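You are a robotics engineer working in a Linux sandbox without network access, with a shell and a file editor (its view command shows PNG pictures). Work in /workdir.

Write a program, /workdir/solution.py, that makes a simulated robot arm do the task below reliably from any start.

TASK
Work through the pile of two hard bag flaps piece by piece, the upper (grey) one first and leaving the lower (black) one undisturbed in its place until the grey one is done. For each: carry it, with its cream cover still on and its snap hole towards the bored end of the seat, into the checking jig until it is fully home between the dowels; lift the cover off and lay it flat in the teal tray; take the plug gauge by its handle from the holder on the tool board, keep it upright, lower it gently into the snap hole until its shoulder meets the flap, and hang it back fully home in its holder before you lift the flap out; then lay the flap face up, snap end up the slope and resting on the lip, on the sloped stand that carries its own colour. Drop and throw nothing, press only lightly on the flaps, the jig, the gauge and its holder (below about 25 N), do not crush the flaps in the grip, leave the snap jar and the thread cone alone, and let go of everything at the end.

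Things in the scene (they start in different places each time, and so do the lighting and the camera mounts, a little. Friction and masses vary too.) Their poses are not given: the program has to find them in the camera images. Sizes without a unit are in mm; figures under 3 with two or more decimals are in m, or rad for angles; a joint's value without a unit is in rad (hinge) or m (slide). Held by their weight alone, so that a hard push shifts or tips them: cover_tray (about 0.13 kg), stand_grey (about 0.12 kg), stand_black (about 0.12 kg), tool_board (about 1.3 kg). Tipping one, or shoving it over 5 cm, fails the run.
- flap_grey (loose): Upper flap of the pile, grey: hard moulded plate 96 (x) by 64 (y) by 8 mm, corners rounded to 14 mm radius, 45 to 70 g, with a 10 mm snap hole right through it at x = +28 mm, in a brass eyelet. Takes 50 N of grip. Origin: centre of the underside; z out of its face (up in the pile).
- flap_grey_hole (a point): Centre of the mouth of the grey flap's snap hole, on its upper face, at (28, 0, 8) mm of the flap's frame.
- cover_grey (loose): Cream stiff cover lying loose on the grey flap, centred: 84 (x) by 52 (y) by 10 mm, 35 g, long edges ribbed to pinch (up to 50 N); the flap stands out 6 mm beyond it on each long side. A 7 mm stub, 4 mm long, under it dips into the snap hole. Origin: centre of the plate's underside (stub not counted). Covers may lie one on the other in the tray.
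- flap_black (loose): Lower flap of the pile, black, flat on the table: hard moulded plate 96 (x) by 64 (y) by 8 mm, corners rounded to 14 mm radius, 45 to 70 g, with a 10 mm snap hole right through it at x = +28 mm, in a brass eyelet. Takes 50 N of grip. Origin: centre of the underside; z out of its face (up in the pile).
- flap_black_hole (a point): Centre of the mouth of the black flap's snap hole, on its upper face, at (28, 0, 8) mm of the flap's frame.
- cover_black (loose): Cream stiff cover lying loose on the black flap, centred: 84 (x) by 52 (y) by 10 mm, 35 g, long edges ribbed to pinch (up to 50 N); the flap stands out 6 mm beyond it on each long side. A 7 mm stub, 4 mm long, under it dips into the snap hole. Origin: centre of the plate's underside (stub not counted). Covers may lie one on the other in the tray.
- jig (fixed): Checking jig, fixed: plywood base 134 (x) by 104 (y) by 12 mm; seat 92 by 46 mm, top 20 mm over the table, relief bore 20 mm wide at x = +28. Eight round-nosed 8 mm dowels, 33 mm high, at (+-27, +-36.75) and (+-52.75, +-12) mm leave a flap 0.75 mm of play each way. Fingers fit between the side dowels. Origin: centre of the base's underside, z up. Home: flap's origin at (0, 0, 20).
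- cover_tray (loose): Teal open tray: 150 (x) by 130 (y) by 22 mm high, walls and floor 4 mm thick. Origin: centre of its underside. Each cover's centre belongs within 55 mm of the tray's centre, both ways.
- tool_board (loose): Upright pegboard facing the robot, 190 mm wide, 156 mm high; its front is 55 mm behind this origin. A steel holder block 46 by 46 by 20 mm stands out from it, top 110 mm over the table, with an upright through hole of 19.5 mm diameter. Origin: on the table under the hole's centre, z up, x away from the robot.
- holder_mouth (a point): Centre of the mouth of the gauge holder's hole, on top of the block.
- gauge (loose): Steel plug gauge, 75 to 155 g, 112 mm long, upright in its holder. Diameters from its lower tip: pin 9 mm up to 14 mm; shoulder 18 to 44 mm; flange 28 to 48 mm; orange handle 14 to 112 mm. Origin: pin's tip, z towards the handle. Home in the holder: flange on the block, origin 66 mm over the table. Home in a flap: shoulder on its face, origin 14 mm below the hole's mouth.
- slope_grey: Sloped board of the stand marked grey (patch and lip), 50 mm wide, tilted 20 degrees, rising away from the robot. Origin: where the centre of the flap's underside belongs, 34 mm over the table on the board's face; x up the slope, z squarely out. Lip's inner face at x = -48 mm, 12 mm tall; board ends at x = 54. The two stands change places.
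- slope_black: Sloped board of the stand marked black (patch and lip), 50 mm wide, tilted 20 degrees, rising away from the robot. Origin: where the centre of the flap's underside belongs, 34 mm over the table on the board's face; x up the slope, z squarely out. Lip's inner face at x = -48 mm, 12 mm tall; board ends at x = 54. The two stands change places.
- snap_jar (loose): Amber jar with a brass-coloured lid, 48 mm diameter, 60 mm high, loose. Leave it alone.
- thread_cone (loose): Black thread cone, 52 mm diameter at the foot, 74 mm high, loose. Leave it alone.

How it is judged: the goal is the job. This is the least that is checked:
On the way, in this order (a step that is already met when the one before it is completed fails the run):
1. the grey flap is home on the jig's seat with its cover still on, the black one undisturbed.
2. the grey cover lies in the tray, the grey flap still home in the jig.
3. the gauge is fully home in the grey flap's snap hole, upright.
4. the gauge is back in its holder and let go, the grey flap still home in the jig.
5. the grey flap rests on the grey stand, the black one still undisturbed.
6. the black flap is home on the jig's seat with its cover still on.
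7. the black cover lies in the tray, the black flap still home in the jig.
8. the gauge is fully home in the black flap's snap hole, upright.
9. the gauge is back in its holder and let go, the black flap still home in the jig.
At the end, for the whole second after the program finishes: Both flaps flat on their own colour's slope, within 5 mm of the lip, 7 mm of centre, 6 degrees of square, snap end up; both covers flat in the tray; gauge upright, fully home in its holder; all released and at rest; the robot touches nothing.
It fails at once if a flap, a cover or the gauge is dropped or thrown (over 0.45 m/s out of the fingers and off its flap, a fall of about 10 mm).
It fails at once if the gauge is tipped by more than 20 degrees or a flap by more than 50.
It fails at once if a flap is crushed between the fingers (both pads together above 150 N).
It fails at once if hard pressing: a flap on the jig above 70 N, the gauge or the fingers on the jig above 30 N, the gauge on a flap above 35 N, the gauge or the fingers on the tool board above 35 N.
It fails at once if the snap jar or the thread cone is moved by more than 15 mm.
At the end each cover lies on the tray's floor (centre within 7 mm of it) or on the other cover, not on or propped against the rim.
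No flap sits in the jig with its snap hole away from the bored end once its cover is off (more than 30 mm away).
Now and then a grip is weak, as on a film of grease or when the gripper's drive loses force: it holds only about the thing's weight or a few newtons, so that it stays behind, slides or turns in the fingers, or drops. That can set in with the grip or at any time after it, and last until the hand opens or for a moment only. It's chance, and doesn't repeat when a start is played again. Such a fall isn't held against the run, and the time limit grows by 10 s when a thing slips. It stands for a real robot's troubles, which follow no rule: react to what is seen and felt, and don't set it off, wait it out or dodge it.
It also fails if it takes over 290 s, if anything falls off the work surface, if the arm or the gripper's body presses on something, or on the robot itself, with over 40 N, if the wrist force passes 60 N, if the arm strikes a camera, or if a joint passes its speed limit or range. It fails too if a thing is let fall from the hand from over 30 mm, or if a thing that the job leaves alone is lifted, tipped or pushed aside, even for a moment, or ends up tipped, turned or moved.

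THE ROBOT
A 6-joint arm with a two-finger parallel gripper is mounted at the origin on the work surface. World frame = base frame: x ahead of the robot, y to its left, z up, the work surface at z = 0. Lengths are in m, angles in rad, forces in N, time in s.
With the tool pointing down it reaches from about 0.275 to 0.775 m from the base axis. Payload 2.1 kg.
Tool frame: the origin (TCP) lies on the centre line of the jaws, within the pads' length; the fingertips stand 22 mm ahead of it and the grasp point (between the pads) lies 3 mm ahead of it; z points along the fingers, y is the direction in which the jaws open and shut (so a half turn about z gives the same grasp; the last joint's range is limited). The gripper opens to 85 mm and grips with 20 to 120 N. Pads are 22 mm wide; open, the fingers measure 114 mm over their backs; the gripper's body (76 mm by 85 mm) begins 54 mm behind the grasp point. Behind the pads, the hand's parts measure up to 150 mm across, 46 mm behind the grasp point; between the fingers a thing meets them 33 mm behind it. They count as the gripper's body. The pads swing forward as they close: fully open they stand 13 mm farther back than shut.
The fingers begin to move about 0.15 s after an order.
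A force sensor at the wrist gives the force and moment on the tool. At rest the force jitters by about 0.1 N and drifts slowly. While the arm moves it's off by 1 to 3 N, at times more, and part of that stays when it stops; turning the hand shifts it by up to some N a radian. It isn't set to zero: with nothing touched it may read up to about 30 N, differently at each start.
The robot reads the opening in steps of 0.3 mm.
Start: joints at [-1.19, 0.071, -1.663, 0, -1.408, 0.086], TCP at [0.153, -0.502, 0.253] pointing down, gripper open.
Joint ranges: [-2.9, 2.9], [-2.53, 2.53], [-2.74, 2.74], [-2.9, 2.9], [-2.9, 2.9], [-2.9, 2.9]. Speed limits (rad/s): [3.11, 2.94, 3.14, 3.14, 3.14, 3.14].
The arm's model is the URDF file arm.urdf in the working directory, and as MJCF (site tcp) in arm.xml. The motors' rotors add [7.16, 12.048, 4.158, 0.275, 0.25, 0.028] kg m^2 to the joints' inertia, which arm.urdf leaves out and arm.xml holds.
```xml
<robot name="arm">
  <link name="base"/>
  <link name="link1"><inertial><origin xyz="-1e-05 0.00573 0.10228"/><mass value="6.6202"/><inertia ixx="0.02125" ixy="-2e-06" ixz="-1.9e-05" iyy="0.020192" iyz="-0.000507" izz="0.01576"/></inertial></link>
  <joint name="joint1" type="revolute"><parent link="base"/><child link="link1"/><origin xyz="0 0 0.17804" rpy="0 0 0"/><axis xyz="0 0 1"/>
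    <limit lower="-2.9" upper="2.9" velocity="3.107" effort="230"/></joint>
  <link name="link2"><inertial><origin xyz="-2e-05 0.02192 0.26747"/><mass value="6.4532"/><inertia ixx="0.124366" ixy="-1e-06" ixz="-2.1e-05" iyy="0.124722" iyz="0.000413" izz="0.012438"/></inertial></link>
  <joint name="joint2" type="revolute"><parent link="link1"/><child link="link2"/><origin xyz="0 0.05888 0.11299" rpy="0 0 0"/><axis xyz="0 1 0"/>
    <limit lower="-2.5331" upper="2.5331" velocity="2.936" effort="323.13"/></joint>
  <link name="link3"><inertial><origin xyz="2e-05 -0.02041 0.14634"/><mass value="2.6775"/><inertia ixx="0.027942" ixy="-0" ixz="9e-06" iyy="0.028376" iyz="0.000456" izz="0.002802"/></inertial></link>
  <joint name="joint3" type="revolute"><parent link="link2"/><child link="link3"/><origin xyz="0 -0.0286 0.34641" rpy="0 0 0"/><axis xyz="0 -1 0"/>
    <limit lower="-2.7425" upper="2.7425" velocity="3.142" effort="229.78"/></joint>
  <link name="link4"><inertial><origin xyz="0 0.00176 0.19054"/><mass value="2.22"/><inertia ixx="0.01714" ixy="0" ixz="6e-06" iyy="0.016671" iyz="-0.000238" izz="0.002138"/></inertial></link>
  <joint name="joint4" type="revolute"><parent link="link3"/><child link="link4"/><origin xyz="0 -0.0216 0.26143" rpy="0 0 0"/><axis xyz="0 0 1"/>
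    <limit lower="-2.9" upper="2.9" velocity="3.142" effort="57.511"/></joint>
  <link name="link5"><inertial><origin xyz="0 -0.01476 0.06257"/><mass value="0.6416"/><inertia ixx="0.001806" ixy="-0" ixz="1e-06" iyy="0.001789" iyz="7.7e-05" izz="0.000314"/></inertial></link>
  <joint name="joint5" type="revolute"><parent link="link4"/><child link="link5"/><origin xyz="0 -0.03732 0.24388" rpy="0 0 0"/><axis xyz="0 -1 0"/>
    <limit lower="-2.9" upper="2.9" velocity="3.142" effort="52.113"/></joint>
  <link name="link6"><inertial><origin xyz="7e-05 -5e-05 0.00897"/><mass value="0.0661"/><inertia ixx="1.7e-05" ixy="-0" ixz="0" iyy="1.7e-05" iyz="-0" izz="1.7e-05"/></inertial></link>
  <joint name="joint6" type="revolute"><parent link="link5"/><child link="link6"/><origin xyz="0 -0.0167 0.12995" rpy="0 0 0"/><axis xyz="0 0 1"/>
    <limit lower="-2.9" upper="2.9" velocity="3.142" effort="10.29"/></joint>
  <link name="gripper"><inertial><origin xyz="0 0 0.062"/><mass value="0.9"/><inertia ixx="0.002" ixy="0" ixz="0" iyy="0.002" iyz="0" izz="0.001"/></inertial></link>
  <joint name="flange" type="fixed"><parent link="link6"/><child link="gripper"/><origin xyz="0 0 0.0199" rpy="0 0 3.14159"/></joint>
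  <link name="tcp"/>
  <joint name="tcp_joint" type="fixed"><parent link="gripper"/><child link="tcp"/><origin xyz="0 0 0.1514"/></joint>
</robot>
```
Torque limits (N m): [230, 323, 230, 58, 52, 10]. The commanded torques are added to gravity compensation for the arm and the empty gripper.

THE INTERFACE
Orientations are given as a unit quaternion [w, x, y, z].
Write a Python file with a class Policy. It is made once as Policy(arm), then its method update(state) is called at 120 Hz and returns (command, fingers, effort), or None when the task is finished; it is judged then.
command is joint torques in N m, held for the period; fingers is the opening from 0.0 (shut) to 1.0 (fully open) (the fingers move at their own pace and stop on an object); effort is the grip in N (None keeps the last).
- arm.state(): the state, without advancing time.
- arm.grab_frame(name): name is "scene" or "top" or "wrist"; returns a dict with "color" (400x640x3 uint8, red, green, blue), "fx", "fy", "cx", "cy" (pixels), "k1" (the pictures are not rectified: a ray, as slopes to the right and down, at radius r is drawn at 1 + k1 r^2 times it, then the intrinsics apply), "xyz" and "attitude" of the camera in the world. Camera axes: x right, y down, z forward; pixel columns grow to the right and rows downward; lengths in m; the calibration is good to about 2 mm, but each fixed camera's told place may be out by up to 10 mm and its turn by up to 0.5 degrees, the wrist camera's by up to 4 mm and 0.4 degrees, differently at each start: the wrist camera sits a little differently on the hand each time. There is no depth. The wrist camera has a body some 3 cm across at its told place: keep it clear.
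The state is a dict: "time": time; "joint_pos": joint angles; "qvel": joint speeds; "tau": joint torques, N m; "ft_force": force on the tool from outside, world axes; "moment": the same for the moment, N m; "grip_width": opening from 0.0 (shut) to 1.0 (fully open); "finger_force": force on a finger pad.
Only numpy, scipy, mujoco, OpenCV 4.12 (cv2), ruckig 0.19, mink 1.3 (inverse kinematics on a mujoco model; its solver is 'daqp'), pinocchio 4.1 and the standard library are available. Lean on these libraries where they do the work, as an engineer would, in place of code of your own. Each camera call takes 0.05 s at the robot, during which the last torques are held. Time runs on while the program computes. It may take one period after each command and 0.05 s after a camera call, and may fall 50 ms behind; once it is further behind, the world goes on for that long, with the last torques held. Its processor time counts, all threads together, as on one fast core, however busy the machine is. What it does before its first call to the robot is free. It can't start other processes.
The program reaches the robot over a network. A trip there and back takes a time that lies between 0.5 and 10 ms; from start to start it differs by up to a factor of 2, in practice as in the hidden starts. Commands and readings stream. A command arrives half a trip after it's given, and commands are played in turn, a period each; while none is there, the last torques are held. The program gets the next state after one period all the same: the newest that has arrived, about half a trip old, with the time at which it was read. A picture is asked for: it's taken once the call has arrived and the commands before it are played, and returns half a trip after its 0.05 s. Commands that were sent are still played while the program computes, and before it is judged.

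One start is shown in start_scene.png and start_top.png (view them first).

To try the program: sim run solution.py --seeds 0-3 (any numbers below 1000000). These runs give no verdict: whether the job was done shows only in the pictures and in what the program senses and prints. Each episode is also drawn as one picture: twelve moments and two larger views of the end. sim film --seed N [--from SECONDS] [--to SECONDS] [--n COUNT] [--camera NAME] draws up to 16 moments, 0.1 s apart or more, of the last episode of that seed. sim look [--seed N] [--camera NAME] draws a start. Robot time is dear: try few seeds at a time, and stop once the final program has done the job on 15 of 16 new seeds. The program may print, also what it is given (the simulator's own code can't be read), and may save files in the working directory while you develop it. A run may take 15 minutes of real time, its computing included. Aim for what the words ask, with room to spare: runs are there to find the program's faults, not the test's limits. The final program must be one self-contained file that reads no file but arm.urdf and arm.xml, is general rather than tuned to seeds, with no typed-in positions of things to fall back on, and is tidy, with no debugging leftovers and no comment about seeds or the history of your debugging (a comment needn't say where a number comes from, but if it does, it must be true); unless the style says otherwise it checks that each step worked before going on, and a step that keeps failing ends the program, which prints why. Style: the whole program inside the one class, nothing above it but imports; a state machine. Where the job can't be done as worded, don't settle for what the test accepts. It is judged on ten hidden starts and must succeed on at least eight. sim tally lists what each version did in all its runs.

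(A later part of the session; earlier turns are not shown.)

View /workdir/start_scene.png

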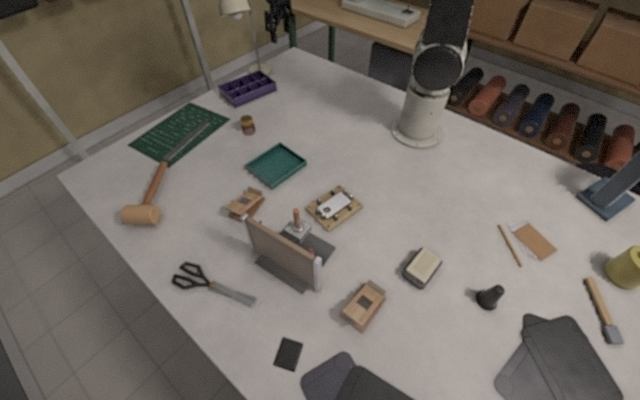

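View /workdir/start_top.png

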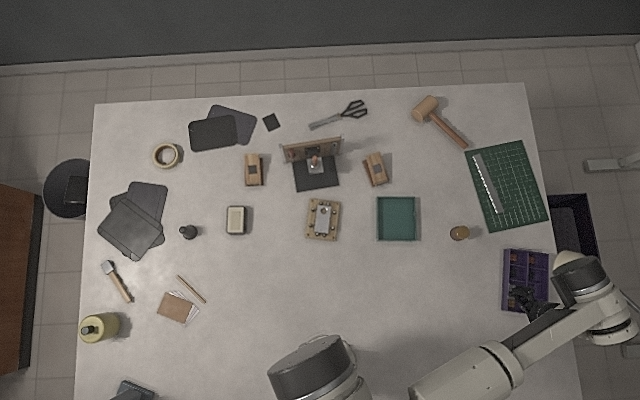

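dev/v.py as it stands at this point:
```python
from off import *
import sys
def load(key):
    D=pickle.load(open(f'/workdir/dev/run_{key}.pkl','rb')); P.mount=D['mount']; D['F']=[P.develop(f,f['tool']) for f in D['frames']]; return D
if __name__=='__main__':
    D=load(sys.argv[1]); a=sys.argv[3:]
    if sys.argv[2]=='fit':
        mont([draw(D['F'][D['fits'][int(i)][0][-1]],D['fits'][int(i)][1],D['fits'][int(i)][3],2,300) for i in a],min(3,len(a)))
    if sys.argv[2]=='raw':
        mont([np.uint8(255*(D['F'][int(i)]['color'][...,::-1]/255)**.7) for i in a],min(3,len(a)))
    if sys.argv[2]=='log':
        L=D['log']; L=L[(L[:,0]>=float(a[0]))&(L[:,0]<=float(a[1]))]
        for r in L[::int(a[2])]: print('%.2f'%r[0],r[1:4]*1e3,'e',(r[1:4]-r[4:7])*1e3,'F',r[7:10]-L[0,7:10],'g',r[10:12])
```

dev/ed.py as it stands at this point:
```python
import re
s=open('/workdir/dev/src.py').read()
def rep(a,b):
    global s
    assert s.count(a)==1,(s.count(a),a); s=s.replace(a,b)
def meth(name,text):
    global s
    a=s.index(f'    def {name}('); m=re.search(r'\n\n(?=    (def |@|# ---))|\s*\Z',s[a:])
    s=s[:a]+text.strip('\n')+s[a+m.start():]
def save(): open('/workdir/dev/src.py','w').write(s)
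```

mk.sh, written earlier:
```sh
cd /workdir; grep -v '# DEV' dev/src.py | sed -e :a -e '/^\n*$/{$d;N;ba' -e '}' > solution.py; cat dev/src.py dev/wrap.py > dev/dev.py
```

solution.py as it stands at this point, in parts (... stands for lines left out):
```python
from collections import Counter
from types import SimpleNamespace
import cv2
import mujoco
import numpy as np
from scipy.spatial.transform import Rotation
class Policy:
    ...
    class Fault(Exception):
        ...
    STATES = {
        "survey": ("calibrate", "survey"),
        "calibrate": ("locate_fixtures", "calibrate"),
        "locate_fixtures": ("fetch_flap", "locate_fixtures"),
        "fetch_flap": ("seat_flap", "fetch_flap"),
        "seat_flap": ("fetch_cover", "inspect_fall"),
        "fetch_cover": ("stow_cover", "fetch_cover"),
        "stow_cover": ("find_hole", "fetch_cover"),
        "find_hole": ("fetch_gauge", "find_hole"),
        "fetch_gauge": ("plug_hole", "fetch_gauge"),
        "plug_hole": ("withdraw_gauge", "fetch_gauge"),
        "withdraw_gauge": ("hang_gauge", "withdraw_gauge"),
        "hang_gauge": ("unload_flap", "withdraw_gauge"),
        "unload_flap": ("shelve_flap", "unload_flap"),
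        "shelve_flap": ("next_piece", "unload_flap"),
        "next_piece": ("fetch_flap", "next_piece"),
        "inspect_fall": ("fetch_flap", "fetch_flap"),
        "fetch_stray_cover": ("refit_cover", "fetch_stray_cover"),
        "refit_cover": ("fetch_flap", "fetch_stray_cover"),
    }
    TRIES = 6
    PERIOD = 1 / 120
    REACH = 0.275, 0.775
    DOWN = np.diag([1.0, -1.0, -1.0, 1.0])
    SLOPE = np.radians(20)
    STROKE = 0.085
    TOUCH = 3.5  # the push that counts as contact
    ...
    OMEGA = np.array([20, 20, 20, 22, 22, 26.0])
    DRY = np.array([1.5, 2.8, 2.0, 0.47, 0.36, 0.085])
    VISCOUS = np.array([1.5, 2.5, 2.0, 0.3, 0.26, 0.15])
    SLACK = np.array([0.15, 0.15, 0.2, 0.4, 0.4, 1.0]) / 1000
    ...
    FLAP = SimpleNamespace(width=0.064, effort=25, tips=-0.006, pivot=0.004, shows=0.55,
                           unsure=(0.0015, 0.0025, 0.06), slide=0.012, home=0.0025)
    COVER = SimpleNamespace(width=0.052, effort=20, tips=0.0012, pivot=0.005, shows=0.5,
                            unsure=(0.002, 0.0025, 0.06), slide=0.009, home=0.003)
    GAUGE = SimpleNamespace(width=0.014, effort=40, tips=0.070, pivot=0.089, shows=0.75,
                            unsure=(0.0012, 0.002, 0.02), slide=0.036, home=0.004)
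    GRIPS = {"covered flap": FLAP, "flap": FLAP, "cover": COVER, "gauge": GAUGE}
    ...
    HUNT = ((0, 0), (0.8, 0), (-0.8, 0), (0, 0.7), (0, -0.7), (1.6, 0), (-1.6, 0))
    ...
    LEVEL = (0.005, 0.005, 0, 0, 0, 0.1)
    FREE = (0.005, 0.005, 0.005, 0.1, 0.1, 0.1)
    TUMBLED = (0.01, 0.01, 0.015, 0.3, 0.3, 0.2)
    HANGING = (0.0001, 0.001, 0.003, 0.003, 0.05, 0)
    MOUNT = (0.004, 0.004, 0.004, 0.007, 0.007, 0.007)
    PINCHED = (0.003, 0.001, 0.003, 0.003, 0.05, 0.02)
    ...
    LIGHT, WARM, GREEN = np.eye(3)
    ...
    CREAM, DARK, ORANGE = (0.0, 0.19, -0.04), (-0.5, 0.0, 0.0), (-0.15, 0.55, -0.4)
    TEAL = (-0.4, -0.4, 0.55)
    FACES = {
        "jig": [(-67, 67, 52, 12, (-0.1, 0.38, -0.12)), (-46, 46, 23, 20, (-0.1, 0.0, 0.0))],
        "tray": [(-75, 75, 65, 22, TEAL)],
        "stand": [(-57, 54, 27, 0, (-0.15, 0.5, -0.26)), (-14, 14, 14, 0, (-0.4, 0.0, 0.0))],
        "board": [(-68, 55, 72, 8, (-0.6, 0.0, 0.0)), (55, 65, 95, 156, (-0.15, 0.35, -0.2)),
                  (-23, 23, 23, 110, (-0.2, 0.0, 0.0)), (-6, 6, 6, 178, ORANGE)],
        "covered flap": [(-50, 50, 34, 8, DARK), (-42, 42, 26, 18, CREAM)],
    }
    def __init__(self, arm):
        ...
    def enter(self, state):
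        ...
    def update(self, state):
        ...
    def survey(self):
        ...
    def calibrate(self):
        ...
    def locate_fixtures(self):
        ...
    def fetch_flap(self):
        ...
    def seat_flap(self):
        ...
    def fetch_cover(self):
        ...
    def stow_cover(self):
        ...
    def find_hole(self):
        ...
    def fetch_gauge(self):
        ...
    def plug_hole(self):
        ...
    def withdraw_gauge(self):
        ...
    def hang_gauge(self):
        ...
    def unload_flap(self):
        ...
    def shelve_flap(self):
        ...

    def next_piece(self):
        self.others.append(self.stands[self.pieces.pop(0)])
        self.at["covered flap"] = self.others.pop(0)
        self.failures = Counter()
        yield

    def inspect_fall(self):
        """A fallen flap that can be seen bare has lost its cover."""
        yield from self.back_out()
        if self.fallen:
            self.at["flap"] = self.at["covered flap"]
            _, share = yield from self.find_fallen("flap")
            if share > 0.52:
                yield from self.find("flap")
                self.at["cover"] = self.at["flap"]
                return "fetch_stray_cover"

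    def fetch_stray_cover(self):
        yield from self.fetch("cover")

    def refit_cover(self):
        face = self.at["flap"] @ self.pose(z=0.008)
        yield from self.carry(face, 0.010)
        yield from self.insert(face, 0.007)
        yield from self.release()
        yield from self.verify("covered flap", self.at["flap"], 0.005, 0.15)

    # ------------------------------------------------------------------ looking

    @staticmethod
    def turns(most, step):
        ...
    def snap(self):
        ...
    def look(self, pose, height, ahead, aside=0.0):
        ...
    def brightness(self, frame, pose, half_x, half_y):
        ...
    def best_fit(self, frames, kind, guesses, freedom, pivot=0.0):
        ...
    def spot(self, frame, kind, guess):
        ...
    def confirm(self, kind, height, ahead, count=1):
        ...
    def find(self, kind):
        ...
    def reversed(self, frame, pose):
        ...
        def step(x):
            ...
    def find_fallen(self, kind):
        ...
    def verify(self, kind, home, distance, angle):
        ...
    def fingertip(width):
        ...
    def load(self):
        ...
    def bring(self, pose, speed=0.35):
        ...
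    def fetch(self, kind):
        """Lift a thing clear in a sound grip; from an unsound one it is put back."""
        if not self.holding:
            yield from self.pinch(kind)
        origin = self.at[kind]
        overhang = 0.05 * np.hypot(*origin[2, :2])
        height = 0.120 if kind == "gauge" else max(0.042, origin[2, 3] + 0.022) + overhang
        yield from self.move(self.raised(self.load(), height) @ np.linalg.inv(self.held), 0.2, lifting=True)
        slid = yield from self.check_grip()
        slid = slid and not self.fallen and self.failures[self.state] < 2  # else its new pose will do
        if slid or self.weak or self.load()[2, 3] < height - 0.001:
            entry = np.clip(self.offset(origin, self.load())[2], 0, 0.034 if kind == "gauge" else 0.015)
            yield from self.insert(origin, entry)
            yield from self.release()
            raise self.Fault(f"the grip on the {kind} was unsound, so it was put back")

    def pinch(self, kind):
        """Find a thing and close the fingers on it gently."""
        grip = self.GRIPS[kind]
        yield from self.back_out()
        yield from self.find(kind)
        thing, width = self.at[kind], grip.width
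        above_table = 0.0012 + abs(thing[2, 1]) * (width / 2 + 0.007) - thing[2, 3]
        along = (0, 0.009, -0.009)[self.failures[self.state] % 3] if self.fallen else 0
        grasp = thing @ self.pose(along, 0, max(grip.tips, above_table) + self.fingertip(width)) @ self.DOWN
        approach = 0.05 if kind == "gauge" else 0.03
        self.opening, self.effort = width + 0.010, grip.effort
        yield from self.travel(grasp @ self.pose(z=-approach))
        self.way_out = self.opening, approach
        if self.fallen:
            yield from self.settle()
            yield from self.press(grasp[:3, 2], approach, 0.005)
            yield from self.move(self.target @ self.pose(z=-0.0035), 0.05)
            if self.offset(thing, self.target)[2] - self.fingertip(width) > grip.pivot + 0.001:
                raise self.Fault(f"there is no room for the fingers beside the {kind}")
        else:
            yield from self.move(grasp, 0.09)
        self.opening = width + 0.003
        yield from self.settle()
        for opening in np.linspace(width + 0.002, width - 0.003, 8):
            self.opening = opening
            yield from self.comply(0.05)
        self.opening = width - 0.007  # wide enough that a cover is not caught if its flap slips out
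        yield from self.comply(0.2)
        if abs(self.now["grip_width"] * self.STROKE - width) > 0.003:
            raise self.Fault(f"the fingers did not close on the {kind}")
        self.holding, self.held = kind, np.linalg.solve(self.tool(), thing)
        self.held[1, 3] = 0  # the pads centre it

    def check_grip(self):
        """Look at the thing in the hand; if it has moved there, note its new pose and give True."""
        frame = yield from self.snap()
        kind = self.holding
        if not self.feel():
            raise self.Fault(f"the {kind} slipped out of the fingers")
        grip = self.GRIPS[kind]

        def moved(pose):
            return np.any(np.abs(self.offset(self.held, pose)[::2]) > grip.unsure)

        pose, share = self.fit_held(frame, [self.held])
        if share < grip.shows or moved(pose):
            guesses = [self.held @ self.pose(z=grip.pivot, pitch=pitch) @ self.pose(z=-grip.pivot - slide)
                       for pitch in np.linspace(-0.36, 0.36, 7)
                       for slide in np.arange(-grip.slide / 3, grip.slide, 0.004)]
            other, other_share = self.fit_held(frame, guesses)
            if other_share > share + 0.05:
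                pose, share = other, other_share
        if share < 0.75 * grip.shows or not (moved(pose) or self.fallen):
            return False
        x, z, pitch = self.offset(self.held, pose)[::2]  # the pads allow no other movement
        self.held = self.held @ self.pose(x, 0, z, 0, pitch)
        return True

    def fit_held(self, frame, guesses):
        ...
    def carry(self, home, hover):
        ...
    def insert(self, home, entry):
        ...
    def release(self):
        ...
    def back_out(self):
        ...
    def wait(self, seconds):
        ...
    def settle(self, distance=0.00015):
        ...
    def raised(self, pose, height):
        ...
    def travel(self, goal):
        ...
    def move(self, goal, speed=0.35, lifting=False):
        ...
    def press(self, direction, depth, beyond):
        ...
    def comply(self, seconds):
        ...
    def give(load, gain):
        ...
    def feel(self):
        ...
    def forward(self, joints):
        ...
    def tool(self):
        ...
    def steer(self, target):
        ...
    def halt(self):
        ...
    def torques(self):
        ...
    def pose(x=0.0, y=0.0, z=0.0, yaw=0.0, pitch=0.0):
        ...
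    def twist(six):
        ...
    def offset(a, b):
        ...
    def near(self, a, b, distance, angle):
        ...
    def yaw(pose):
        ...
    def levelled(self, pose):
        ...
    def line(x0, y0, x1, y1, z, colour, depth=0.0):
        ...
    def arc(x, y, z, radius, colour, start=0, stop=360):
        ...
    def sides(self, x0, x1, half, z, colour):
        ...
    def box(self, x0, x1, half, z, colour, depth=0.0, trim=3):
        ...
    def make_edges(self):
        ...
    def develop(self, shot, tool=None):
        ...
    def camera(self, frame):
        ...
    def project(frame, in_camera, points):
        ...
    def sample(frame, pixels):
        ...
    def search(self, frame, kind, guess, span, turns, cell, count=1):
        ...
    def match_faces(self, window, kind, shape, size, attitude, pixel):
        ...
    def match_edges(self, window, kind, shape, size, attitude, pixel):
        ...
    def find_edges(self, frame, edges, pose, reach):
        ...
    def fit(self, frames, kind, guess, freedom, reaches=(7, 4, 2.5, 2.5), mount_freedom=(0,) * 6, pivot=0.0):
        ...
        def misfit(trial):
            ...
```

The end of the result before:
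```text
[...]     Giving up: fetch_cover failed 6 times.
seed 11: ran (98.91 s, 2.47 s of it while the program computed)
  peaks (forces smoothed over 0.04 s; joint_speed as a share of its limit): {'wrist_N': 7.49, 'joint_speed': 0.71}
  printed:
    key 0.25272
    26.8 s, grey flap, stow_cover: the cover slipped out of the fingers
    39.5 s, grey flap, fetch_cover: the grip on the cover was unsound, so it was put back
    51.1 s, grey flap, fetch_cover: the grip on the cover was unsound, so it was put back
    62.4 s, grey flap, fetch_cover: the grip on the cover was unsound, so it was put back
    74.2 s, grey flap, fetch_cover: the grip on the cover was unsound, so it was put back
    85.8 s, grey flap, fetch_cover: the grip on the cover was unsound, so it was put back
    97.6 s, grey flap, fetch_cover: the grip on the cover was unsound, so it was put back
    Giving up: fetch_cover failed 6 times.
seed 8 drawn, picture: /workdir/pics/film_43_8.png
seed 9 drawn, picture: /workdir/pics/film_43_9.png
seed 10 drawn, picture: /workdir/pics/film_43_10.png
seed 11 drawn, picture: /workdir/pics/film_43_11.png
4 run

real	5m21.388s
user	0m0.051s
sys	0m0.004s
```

```bash
cd /workdir/dev; mkdir -p b3; cp run_0* b3/; for a in "0.27980 19 37" "0.26084 26 51" "0.28505 42 56" "0.25272 26 41"; do set -- $a; echo $1; awk "\$1>$2&&\$1<$3" run_$1.txt | cut -c1-100 | grep -v "fit#"; done; python3 - <<'E'
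from v import *
ims=[]
for n,ts in (('0.27980',(21,)),('0.26084',(27,44)),('0.28505',(21,43)),('0.25272',(27,))):
    D=load(n)
    for t in ts:
        c=[F for F in D['fits'] if len(F[0])==2 and D['frames'][F[0][0]]['t']>t]; F=[x for x in c if x[0]==c[0][0]][-1]
        ims.append(draw(D['F'][F[0][0]],F[1],F[3],2,300))
mont(ims,3)
E
```

View /workdir/pics/m.png

```text
0.27980
19.59 best#24 [13] held covered flap 0.89 [456.5  279.39  42.86  11.41   0.86  -0.01]
19.59    inhand [ 0.22 -0.06  0.89  0.01 14.71 -1.18]
19.59 == seat_flap  wall 54
19.85 INJECT
20.02 WEAK
20.31 weak ends
20.43 == inspect_fall  wall 57
22.21 == fetch_flap  wall 63
24.04 best#57 [16] covered flap 0.67 [456.22 178.41   3.37  52.75 -10.36  13.19]
24.92 best#65 [16, 17] covered flap 0.75 [456.58 176.83   0.94  52.34  -7.23   8.49]
28.51 press left -3.07 push 3.9
28.73 == fetch_flap  wall 79
31.73 best#83 [19] covered flap 0.70 [456.27 177.01   0.54  52.09  -6.54  10.02]
32.60 best#91 [19, 20] covered flap 0.77 [456.57 176.75   0.77  52.37  -7.39   8.67]
36.65 press left -4.24 push 3.9
36.88 == fetch_flap  wall 100
0.26084
26.30 INJECT
26.47 WEAK
26.76 weak ends
26.88 == fetch_cover  wall 76
29.80 best#54 [19] cover 0.87 [478.89 -58.13   7.13  -9.66  -4.14   2.27]
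30.68 best#62 [19, 20] cover 0.89 [478.66 -57.93   5.47  -9.75  -3.9    4.83]
33.77 press left 0.12 push 4.1
35.20 == fetch_cover  wall 96
38.23 best#80 [22] cover 0.69 [477.56 -53.41   0.38  -8.58   1.12   7.14]
39.12 best#88 [22, 23] cover 0.87 [479.29 -53.89   4.87  -9.37  -3.62   4.25]
42.13 press left 0.81 push 3.6
43.56 == fetch_cover  wall 118
46.50 best#106 [25] cover 0.78 [478.47 -50.64  -1.83  -8.63   2.78   7.94]
47.36 best#114 [25, 26] cover 0.86 [479.97 -50.76   3.97  -7.48  -3.57   3.46]
50.02 press left 3.11 push 6.4
50.24 == fetch_cover  wall 138
0.28505
42.12 INJECT
42.28 WEAK
42.58 weak ends
42.69 == fetch_cover  wall 127
45.58 best#136 [28] cover 0.57 [ 475.95 -163.12    5.86  -11.44   -2.91   -0.01]
46.46 best#144 [28, 29] cover 0.92 [ 475.49 -162.73    3.52  -11.7    -2.09    2.65]
48.76 press left 9.85 push 4.3
48.98 == fetch_cover  wall 146
51.96 best#162 [31] cover 0.55 [ 474.47 -161.34   -4.79  -10.31    4.02    5.7 ]
52.85 best#170 [31, 32] cover 0.83 [ 474.84 -162.67    2.84  -11.71   -3.36    2.15]
55.18 press left 11.07 push 4.4
55.41 == fetch_cover  wall 164
0.25272
26.13 best#36 [17] held cover 0.63 [454.48 -21.66  50.03   5.31   0.25   0.01]
26.13    inhand [ 0.76 -0.32  0.05  0.21  4.03  5.16]
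26.13 == stow_cover  wall 76
26.18 INJECT
26.35 WEAK
26.64 weak ends
26.76 == fetch_cover  wall 78
29.64 best#54 [19] cover 0.71 [454.99 -42.76  33.94   5.36  -0.83  -4.97]
30.51 best#62 [19, 20] cover 0.76 [454.67 -42.7   30.92   5.26  -0.99  -1.83]
34.29 press left -5.03 push 0.0
35.83 best#64 [21] held cover 0.58 [452.8  -43.08  53.05   5.98   2.86  -1.83]
35.83    inhand [-1.83 -0.04 -1.65  0.01 66.5  15.81]
35.83 best#86 [21] held cover 0.68 [453.65 -42.81  52.12   5.49  -0.26  -1.85]
35.83    inhand [-0.97  0.18 -2.6  -0.04 12.2   5.41]
35.83 MOVED IN HAND
38.51 press left -2.78 push 3.7
38.66 best#88 [22] held cover 0.64 [454.82 -42.59  28.73   5.75   0.49  -1.81]
38.66    inhand [ 0.02  0.08  0.37  0.15 25.74  8.89]
38.66 MOVED IN HAND
39.51 == fetch_cover  wall 112
```

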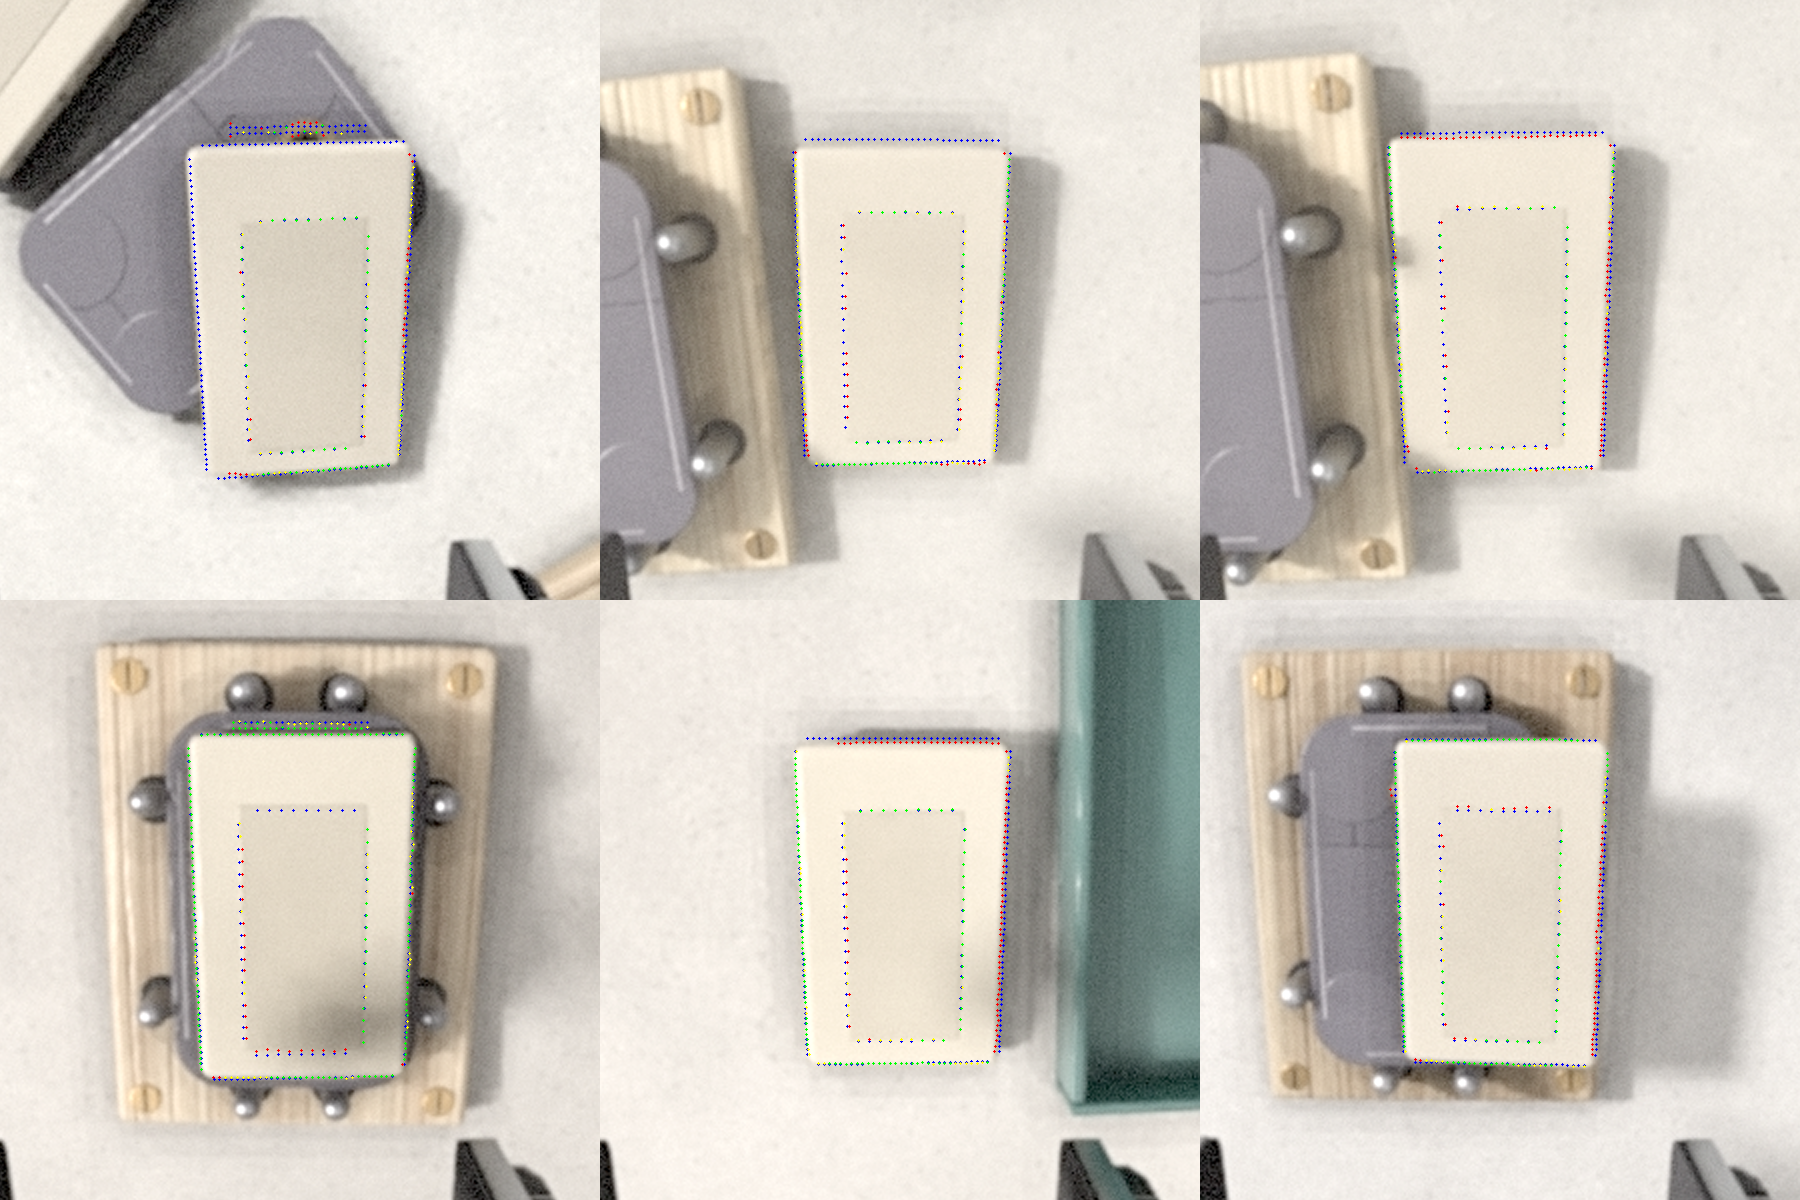

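```bash
cd /workdir/dev; python3 - <<'E'
import ed
from ed import *
rep("""        slid = yield from self.check_grip()
""","""        broken_off = self.load()[2, 3] < height - 0.001
        slid = yield from self.check_grip()
""")
rep("if slid or self.weak or self.load()[2, 3] < height - 0.001:","if slid or self.weak or broken_off:")
rep("""                raise self.Fault(f"there is no room for the fingers beside the {kind}")
""","""                yield from self.push_clear(kind)
                raise self.Fault(f"there was no room for the fingers beside the {kind}")
""")
rep("self.fingertip(width) > grip.pivot + 0.001:","self.fingertip(width) > 0.004:")
rep("""    def check_grip(self):""","""    def push_clear(self, kind):
        \"\"\"Slide a fallen thing lengthwise towards the robot, with both fingertips against its far end.\"\"\"
        yield from self.back_out()
        thing, self.opening = self.levelled(self.at[kind]), 0.024
        behind = thing @ self.pose(0.066, 0, 0.002 + self.fingertip(self.opening)) @ self.DOWN
        yield from self.travel(behind @ self.pose(z=-0.03))
        self.way_out = self.opening, 0.04
        yield from self.settle()
        if (yield from self.press(behind[:3, 2], 0.03, 0)):
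            yield from self.move(self.target @ self.pose(z=-0.0015), 0.05)
        self.at[kind] = thing @ self.pose(x=-0.06)
        yield from self.move(self.target @ self.pose(x=-0.115), 0.05)
        yield from self.move(self.target @ self.pose(x=0.005), 0.05)

    def check_grip(self):""")
meth('inspect_fall','''
    def inspect_fall(self):
        """A fallen flap has lost its cover if it shows bare, or if the cover lies too low to be on it."""
        yield from self.back_out()
        if not self.fallen:
            return None
        self.at["flap"] = self.at["cover"] = self.at["covered flap"]
        self.at["flap"], share = yield from self.find_fallen("flap")
        if share < 0.52:
            yield from self.find("covered flap")
            pose = self.at["flap"] = self.at["covered flap"]
            if pose[2, 3] - np.abs(pose[2, :2]) @ (0.048, 0.032) > -0.005:
                return None
            self.at["cover"] = pose @ self.pose(z=0.008)
            yield from self.push_clear("cover")
            yield from self.back_out()
        yield from self.find("flap")
        return "fetch_stray_cover"
''')
save()
E
sh mk.sh; cd ..; rm dev/run_0*; time sim run dev/dev.py --seeds 8-11
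```

```text
seed 8: ran (63.76 s, 2.54 s of it while the program computed)
  peaks (forces smoothed over 0.04 s; joint_speed as a share of its limit): {'wrist_N': 7.71, 'joint_speed': 0.71}
  printed:
    key 0.27980
    20.2 s, grey flap, seat_flap: the covered flap slipped out of the fingers
    38.7 s, grey flap, fetch_flap: there was no room for the fingers beside the covered flap
    54.5 s, grey flap, fetch_flap: there was no room for the fingers beside the covered flap
    57.2 s, grey flap, fetch_flap: the pose is out of the arm's reach
    58.9 s, grey flap, fetch_flap: the pose is out of the arm's reach
    60.8 s, grey flap, fetch_flap: the pose is out of the arm's reach
    62.5 s, grey flap, fetch_flap: the pose is out of the arm's reach
    Giving up: fetch_flap failed 6 times.
seed 9: stopped at 208.78 s: the program stopped with an error, or used up its computing time (208.78 s, 5.25 s of it while the program computed)
  peaks (forces smoothed over 0.04 s; joint_speed as a share of its limit): {'wrist_N': 14.22, 'joint_speed': 0.63}
  printed:
    Traceback (most recent call last):
      File "/workdir/dev/dev.py", line 985, in update
        if r is None: s.save()
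                      ~~~~~~^^
      File "/workdir/dev/dev.py", line 971, in save
        pickle.dump(dict(log=np.array(s.log),frames=s.frames,ev=s.ev,fits=s.fits,mount=s.mount,at=s.at,stands=s.stands),open(f'dev/run_{s.key}.pkl','wb'))
        ~~~~~~~~~~~^^^^^^^^^^^^^^^^^^^^^^^^^^^^^^^^^^^^^^^^^^^^^^^^^^^^^^^^^^^^^^^^^^^^^^^^^^^^^^^^^^^^^^^^^^^^^^^^^^^^^^^^^^^^^^^^^^^^^^^^^^^^^^^^^^^^^^^
    OSError: [Errno 27] File too large
    key 0.26084
    21.1 s, grey flap, fetch_flap: the grip on the covered flap was unsound, so it was put back
    38.6 s, grey flap, seat_flap: the covered flap does not go home
    52.4 s, grey flap, seat_flap: the covered flap does not go home
    66.1 s, grey flap, seat_flap: the covered flap does not go home
    79.9 s, grey flap, seat_flap: the covered flap does not go home
    89.4 s, grey flap, stow_cover: the cover slipped out of the fingers
    129.6 s, grey flap, shelve_flap: the flap slipped out of the fingers
    155.3 s, black flap, seat_flap: the covered flap slipped out of the fingers
    Done after 209 s.
seed 10: ran (99.78 s, 1.57 s of it while the program computed)
  peaks (forces smoothed over 0.04 s; joint_speed as a share of its limit): {'wrist_N': 8.08, 'joint_speed': 0.63}
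  printed:
    key 0.28505
    20.1 s, grey flap, seat_flap: the covered flap slipped out of the fingers
    45.7 s, grey flap, seat_flap: the covered flap does not go home
    58.6 s, grey flap, seat_flap: the covered flap does not go home
    71.7 s, grey flap, seat_flap: the covered flap does not go home
    84.7 s, grey flap, seat_flap: the covered flap does not go home
    98.5 s, grey flap, seat_flap: the covered flap does not go home
    Giving up: seat_flap failed 6 times.
seed 11: ran (189.39 s, 3.54 s of it while the program computed)
  peaks (forces smoothed over 0.04 s; joint_speed as a share of its limit): {'wrist_N': 12.19, 'joint_speed': 0.71}
  printed:
    key 0.25272
    26.7 s, grey flap, stow_cover: the cover slipped out of the fingers
    38.7 s, grey flap, fetch_cover: the grip on the cover was unsound, so it was put back
    75.7 s, grey flap, shelve_flap: the flap slipped out of the fingers
    107.6 s, black flap, fetch_flap: the covered flap does not go home
    108.9 s, black flap, seat_flap: the covered flap slipped out of the fingers
    127.3 s, black flap, fetch_flap: there was no room for the fingers beside the covered flap
    142.5 s, black flap, fetch_flap: there was no room for the fingers beside the covered flap
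    157.7 s, black flap, fetch_flap: there was no room for the fingers beside the covered flap
    172.8 s, black flap, fetch_flap: there was no room for the fingers beside the covered flap
    188.1 s, black flap, fetch_flap: there was no room for the fingers beside the covered flap
    Giving up: fetch_flap failed 6 times.
seed 8 drawn, picture: /workdir/pics/film_47_8.png
seed 9 drawn, picture: /workdir/pics/film_47_9.png
seed 10 drawn, picture: /workdir/pics/film_47_10.png
seed 11 drawn, picture: /workdir/pics/film_47_11.png
4 run

real	13m24.534s
user	0m0.070s
sys	0m0.012s
```

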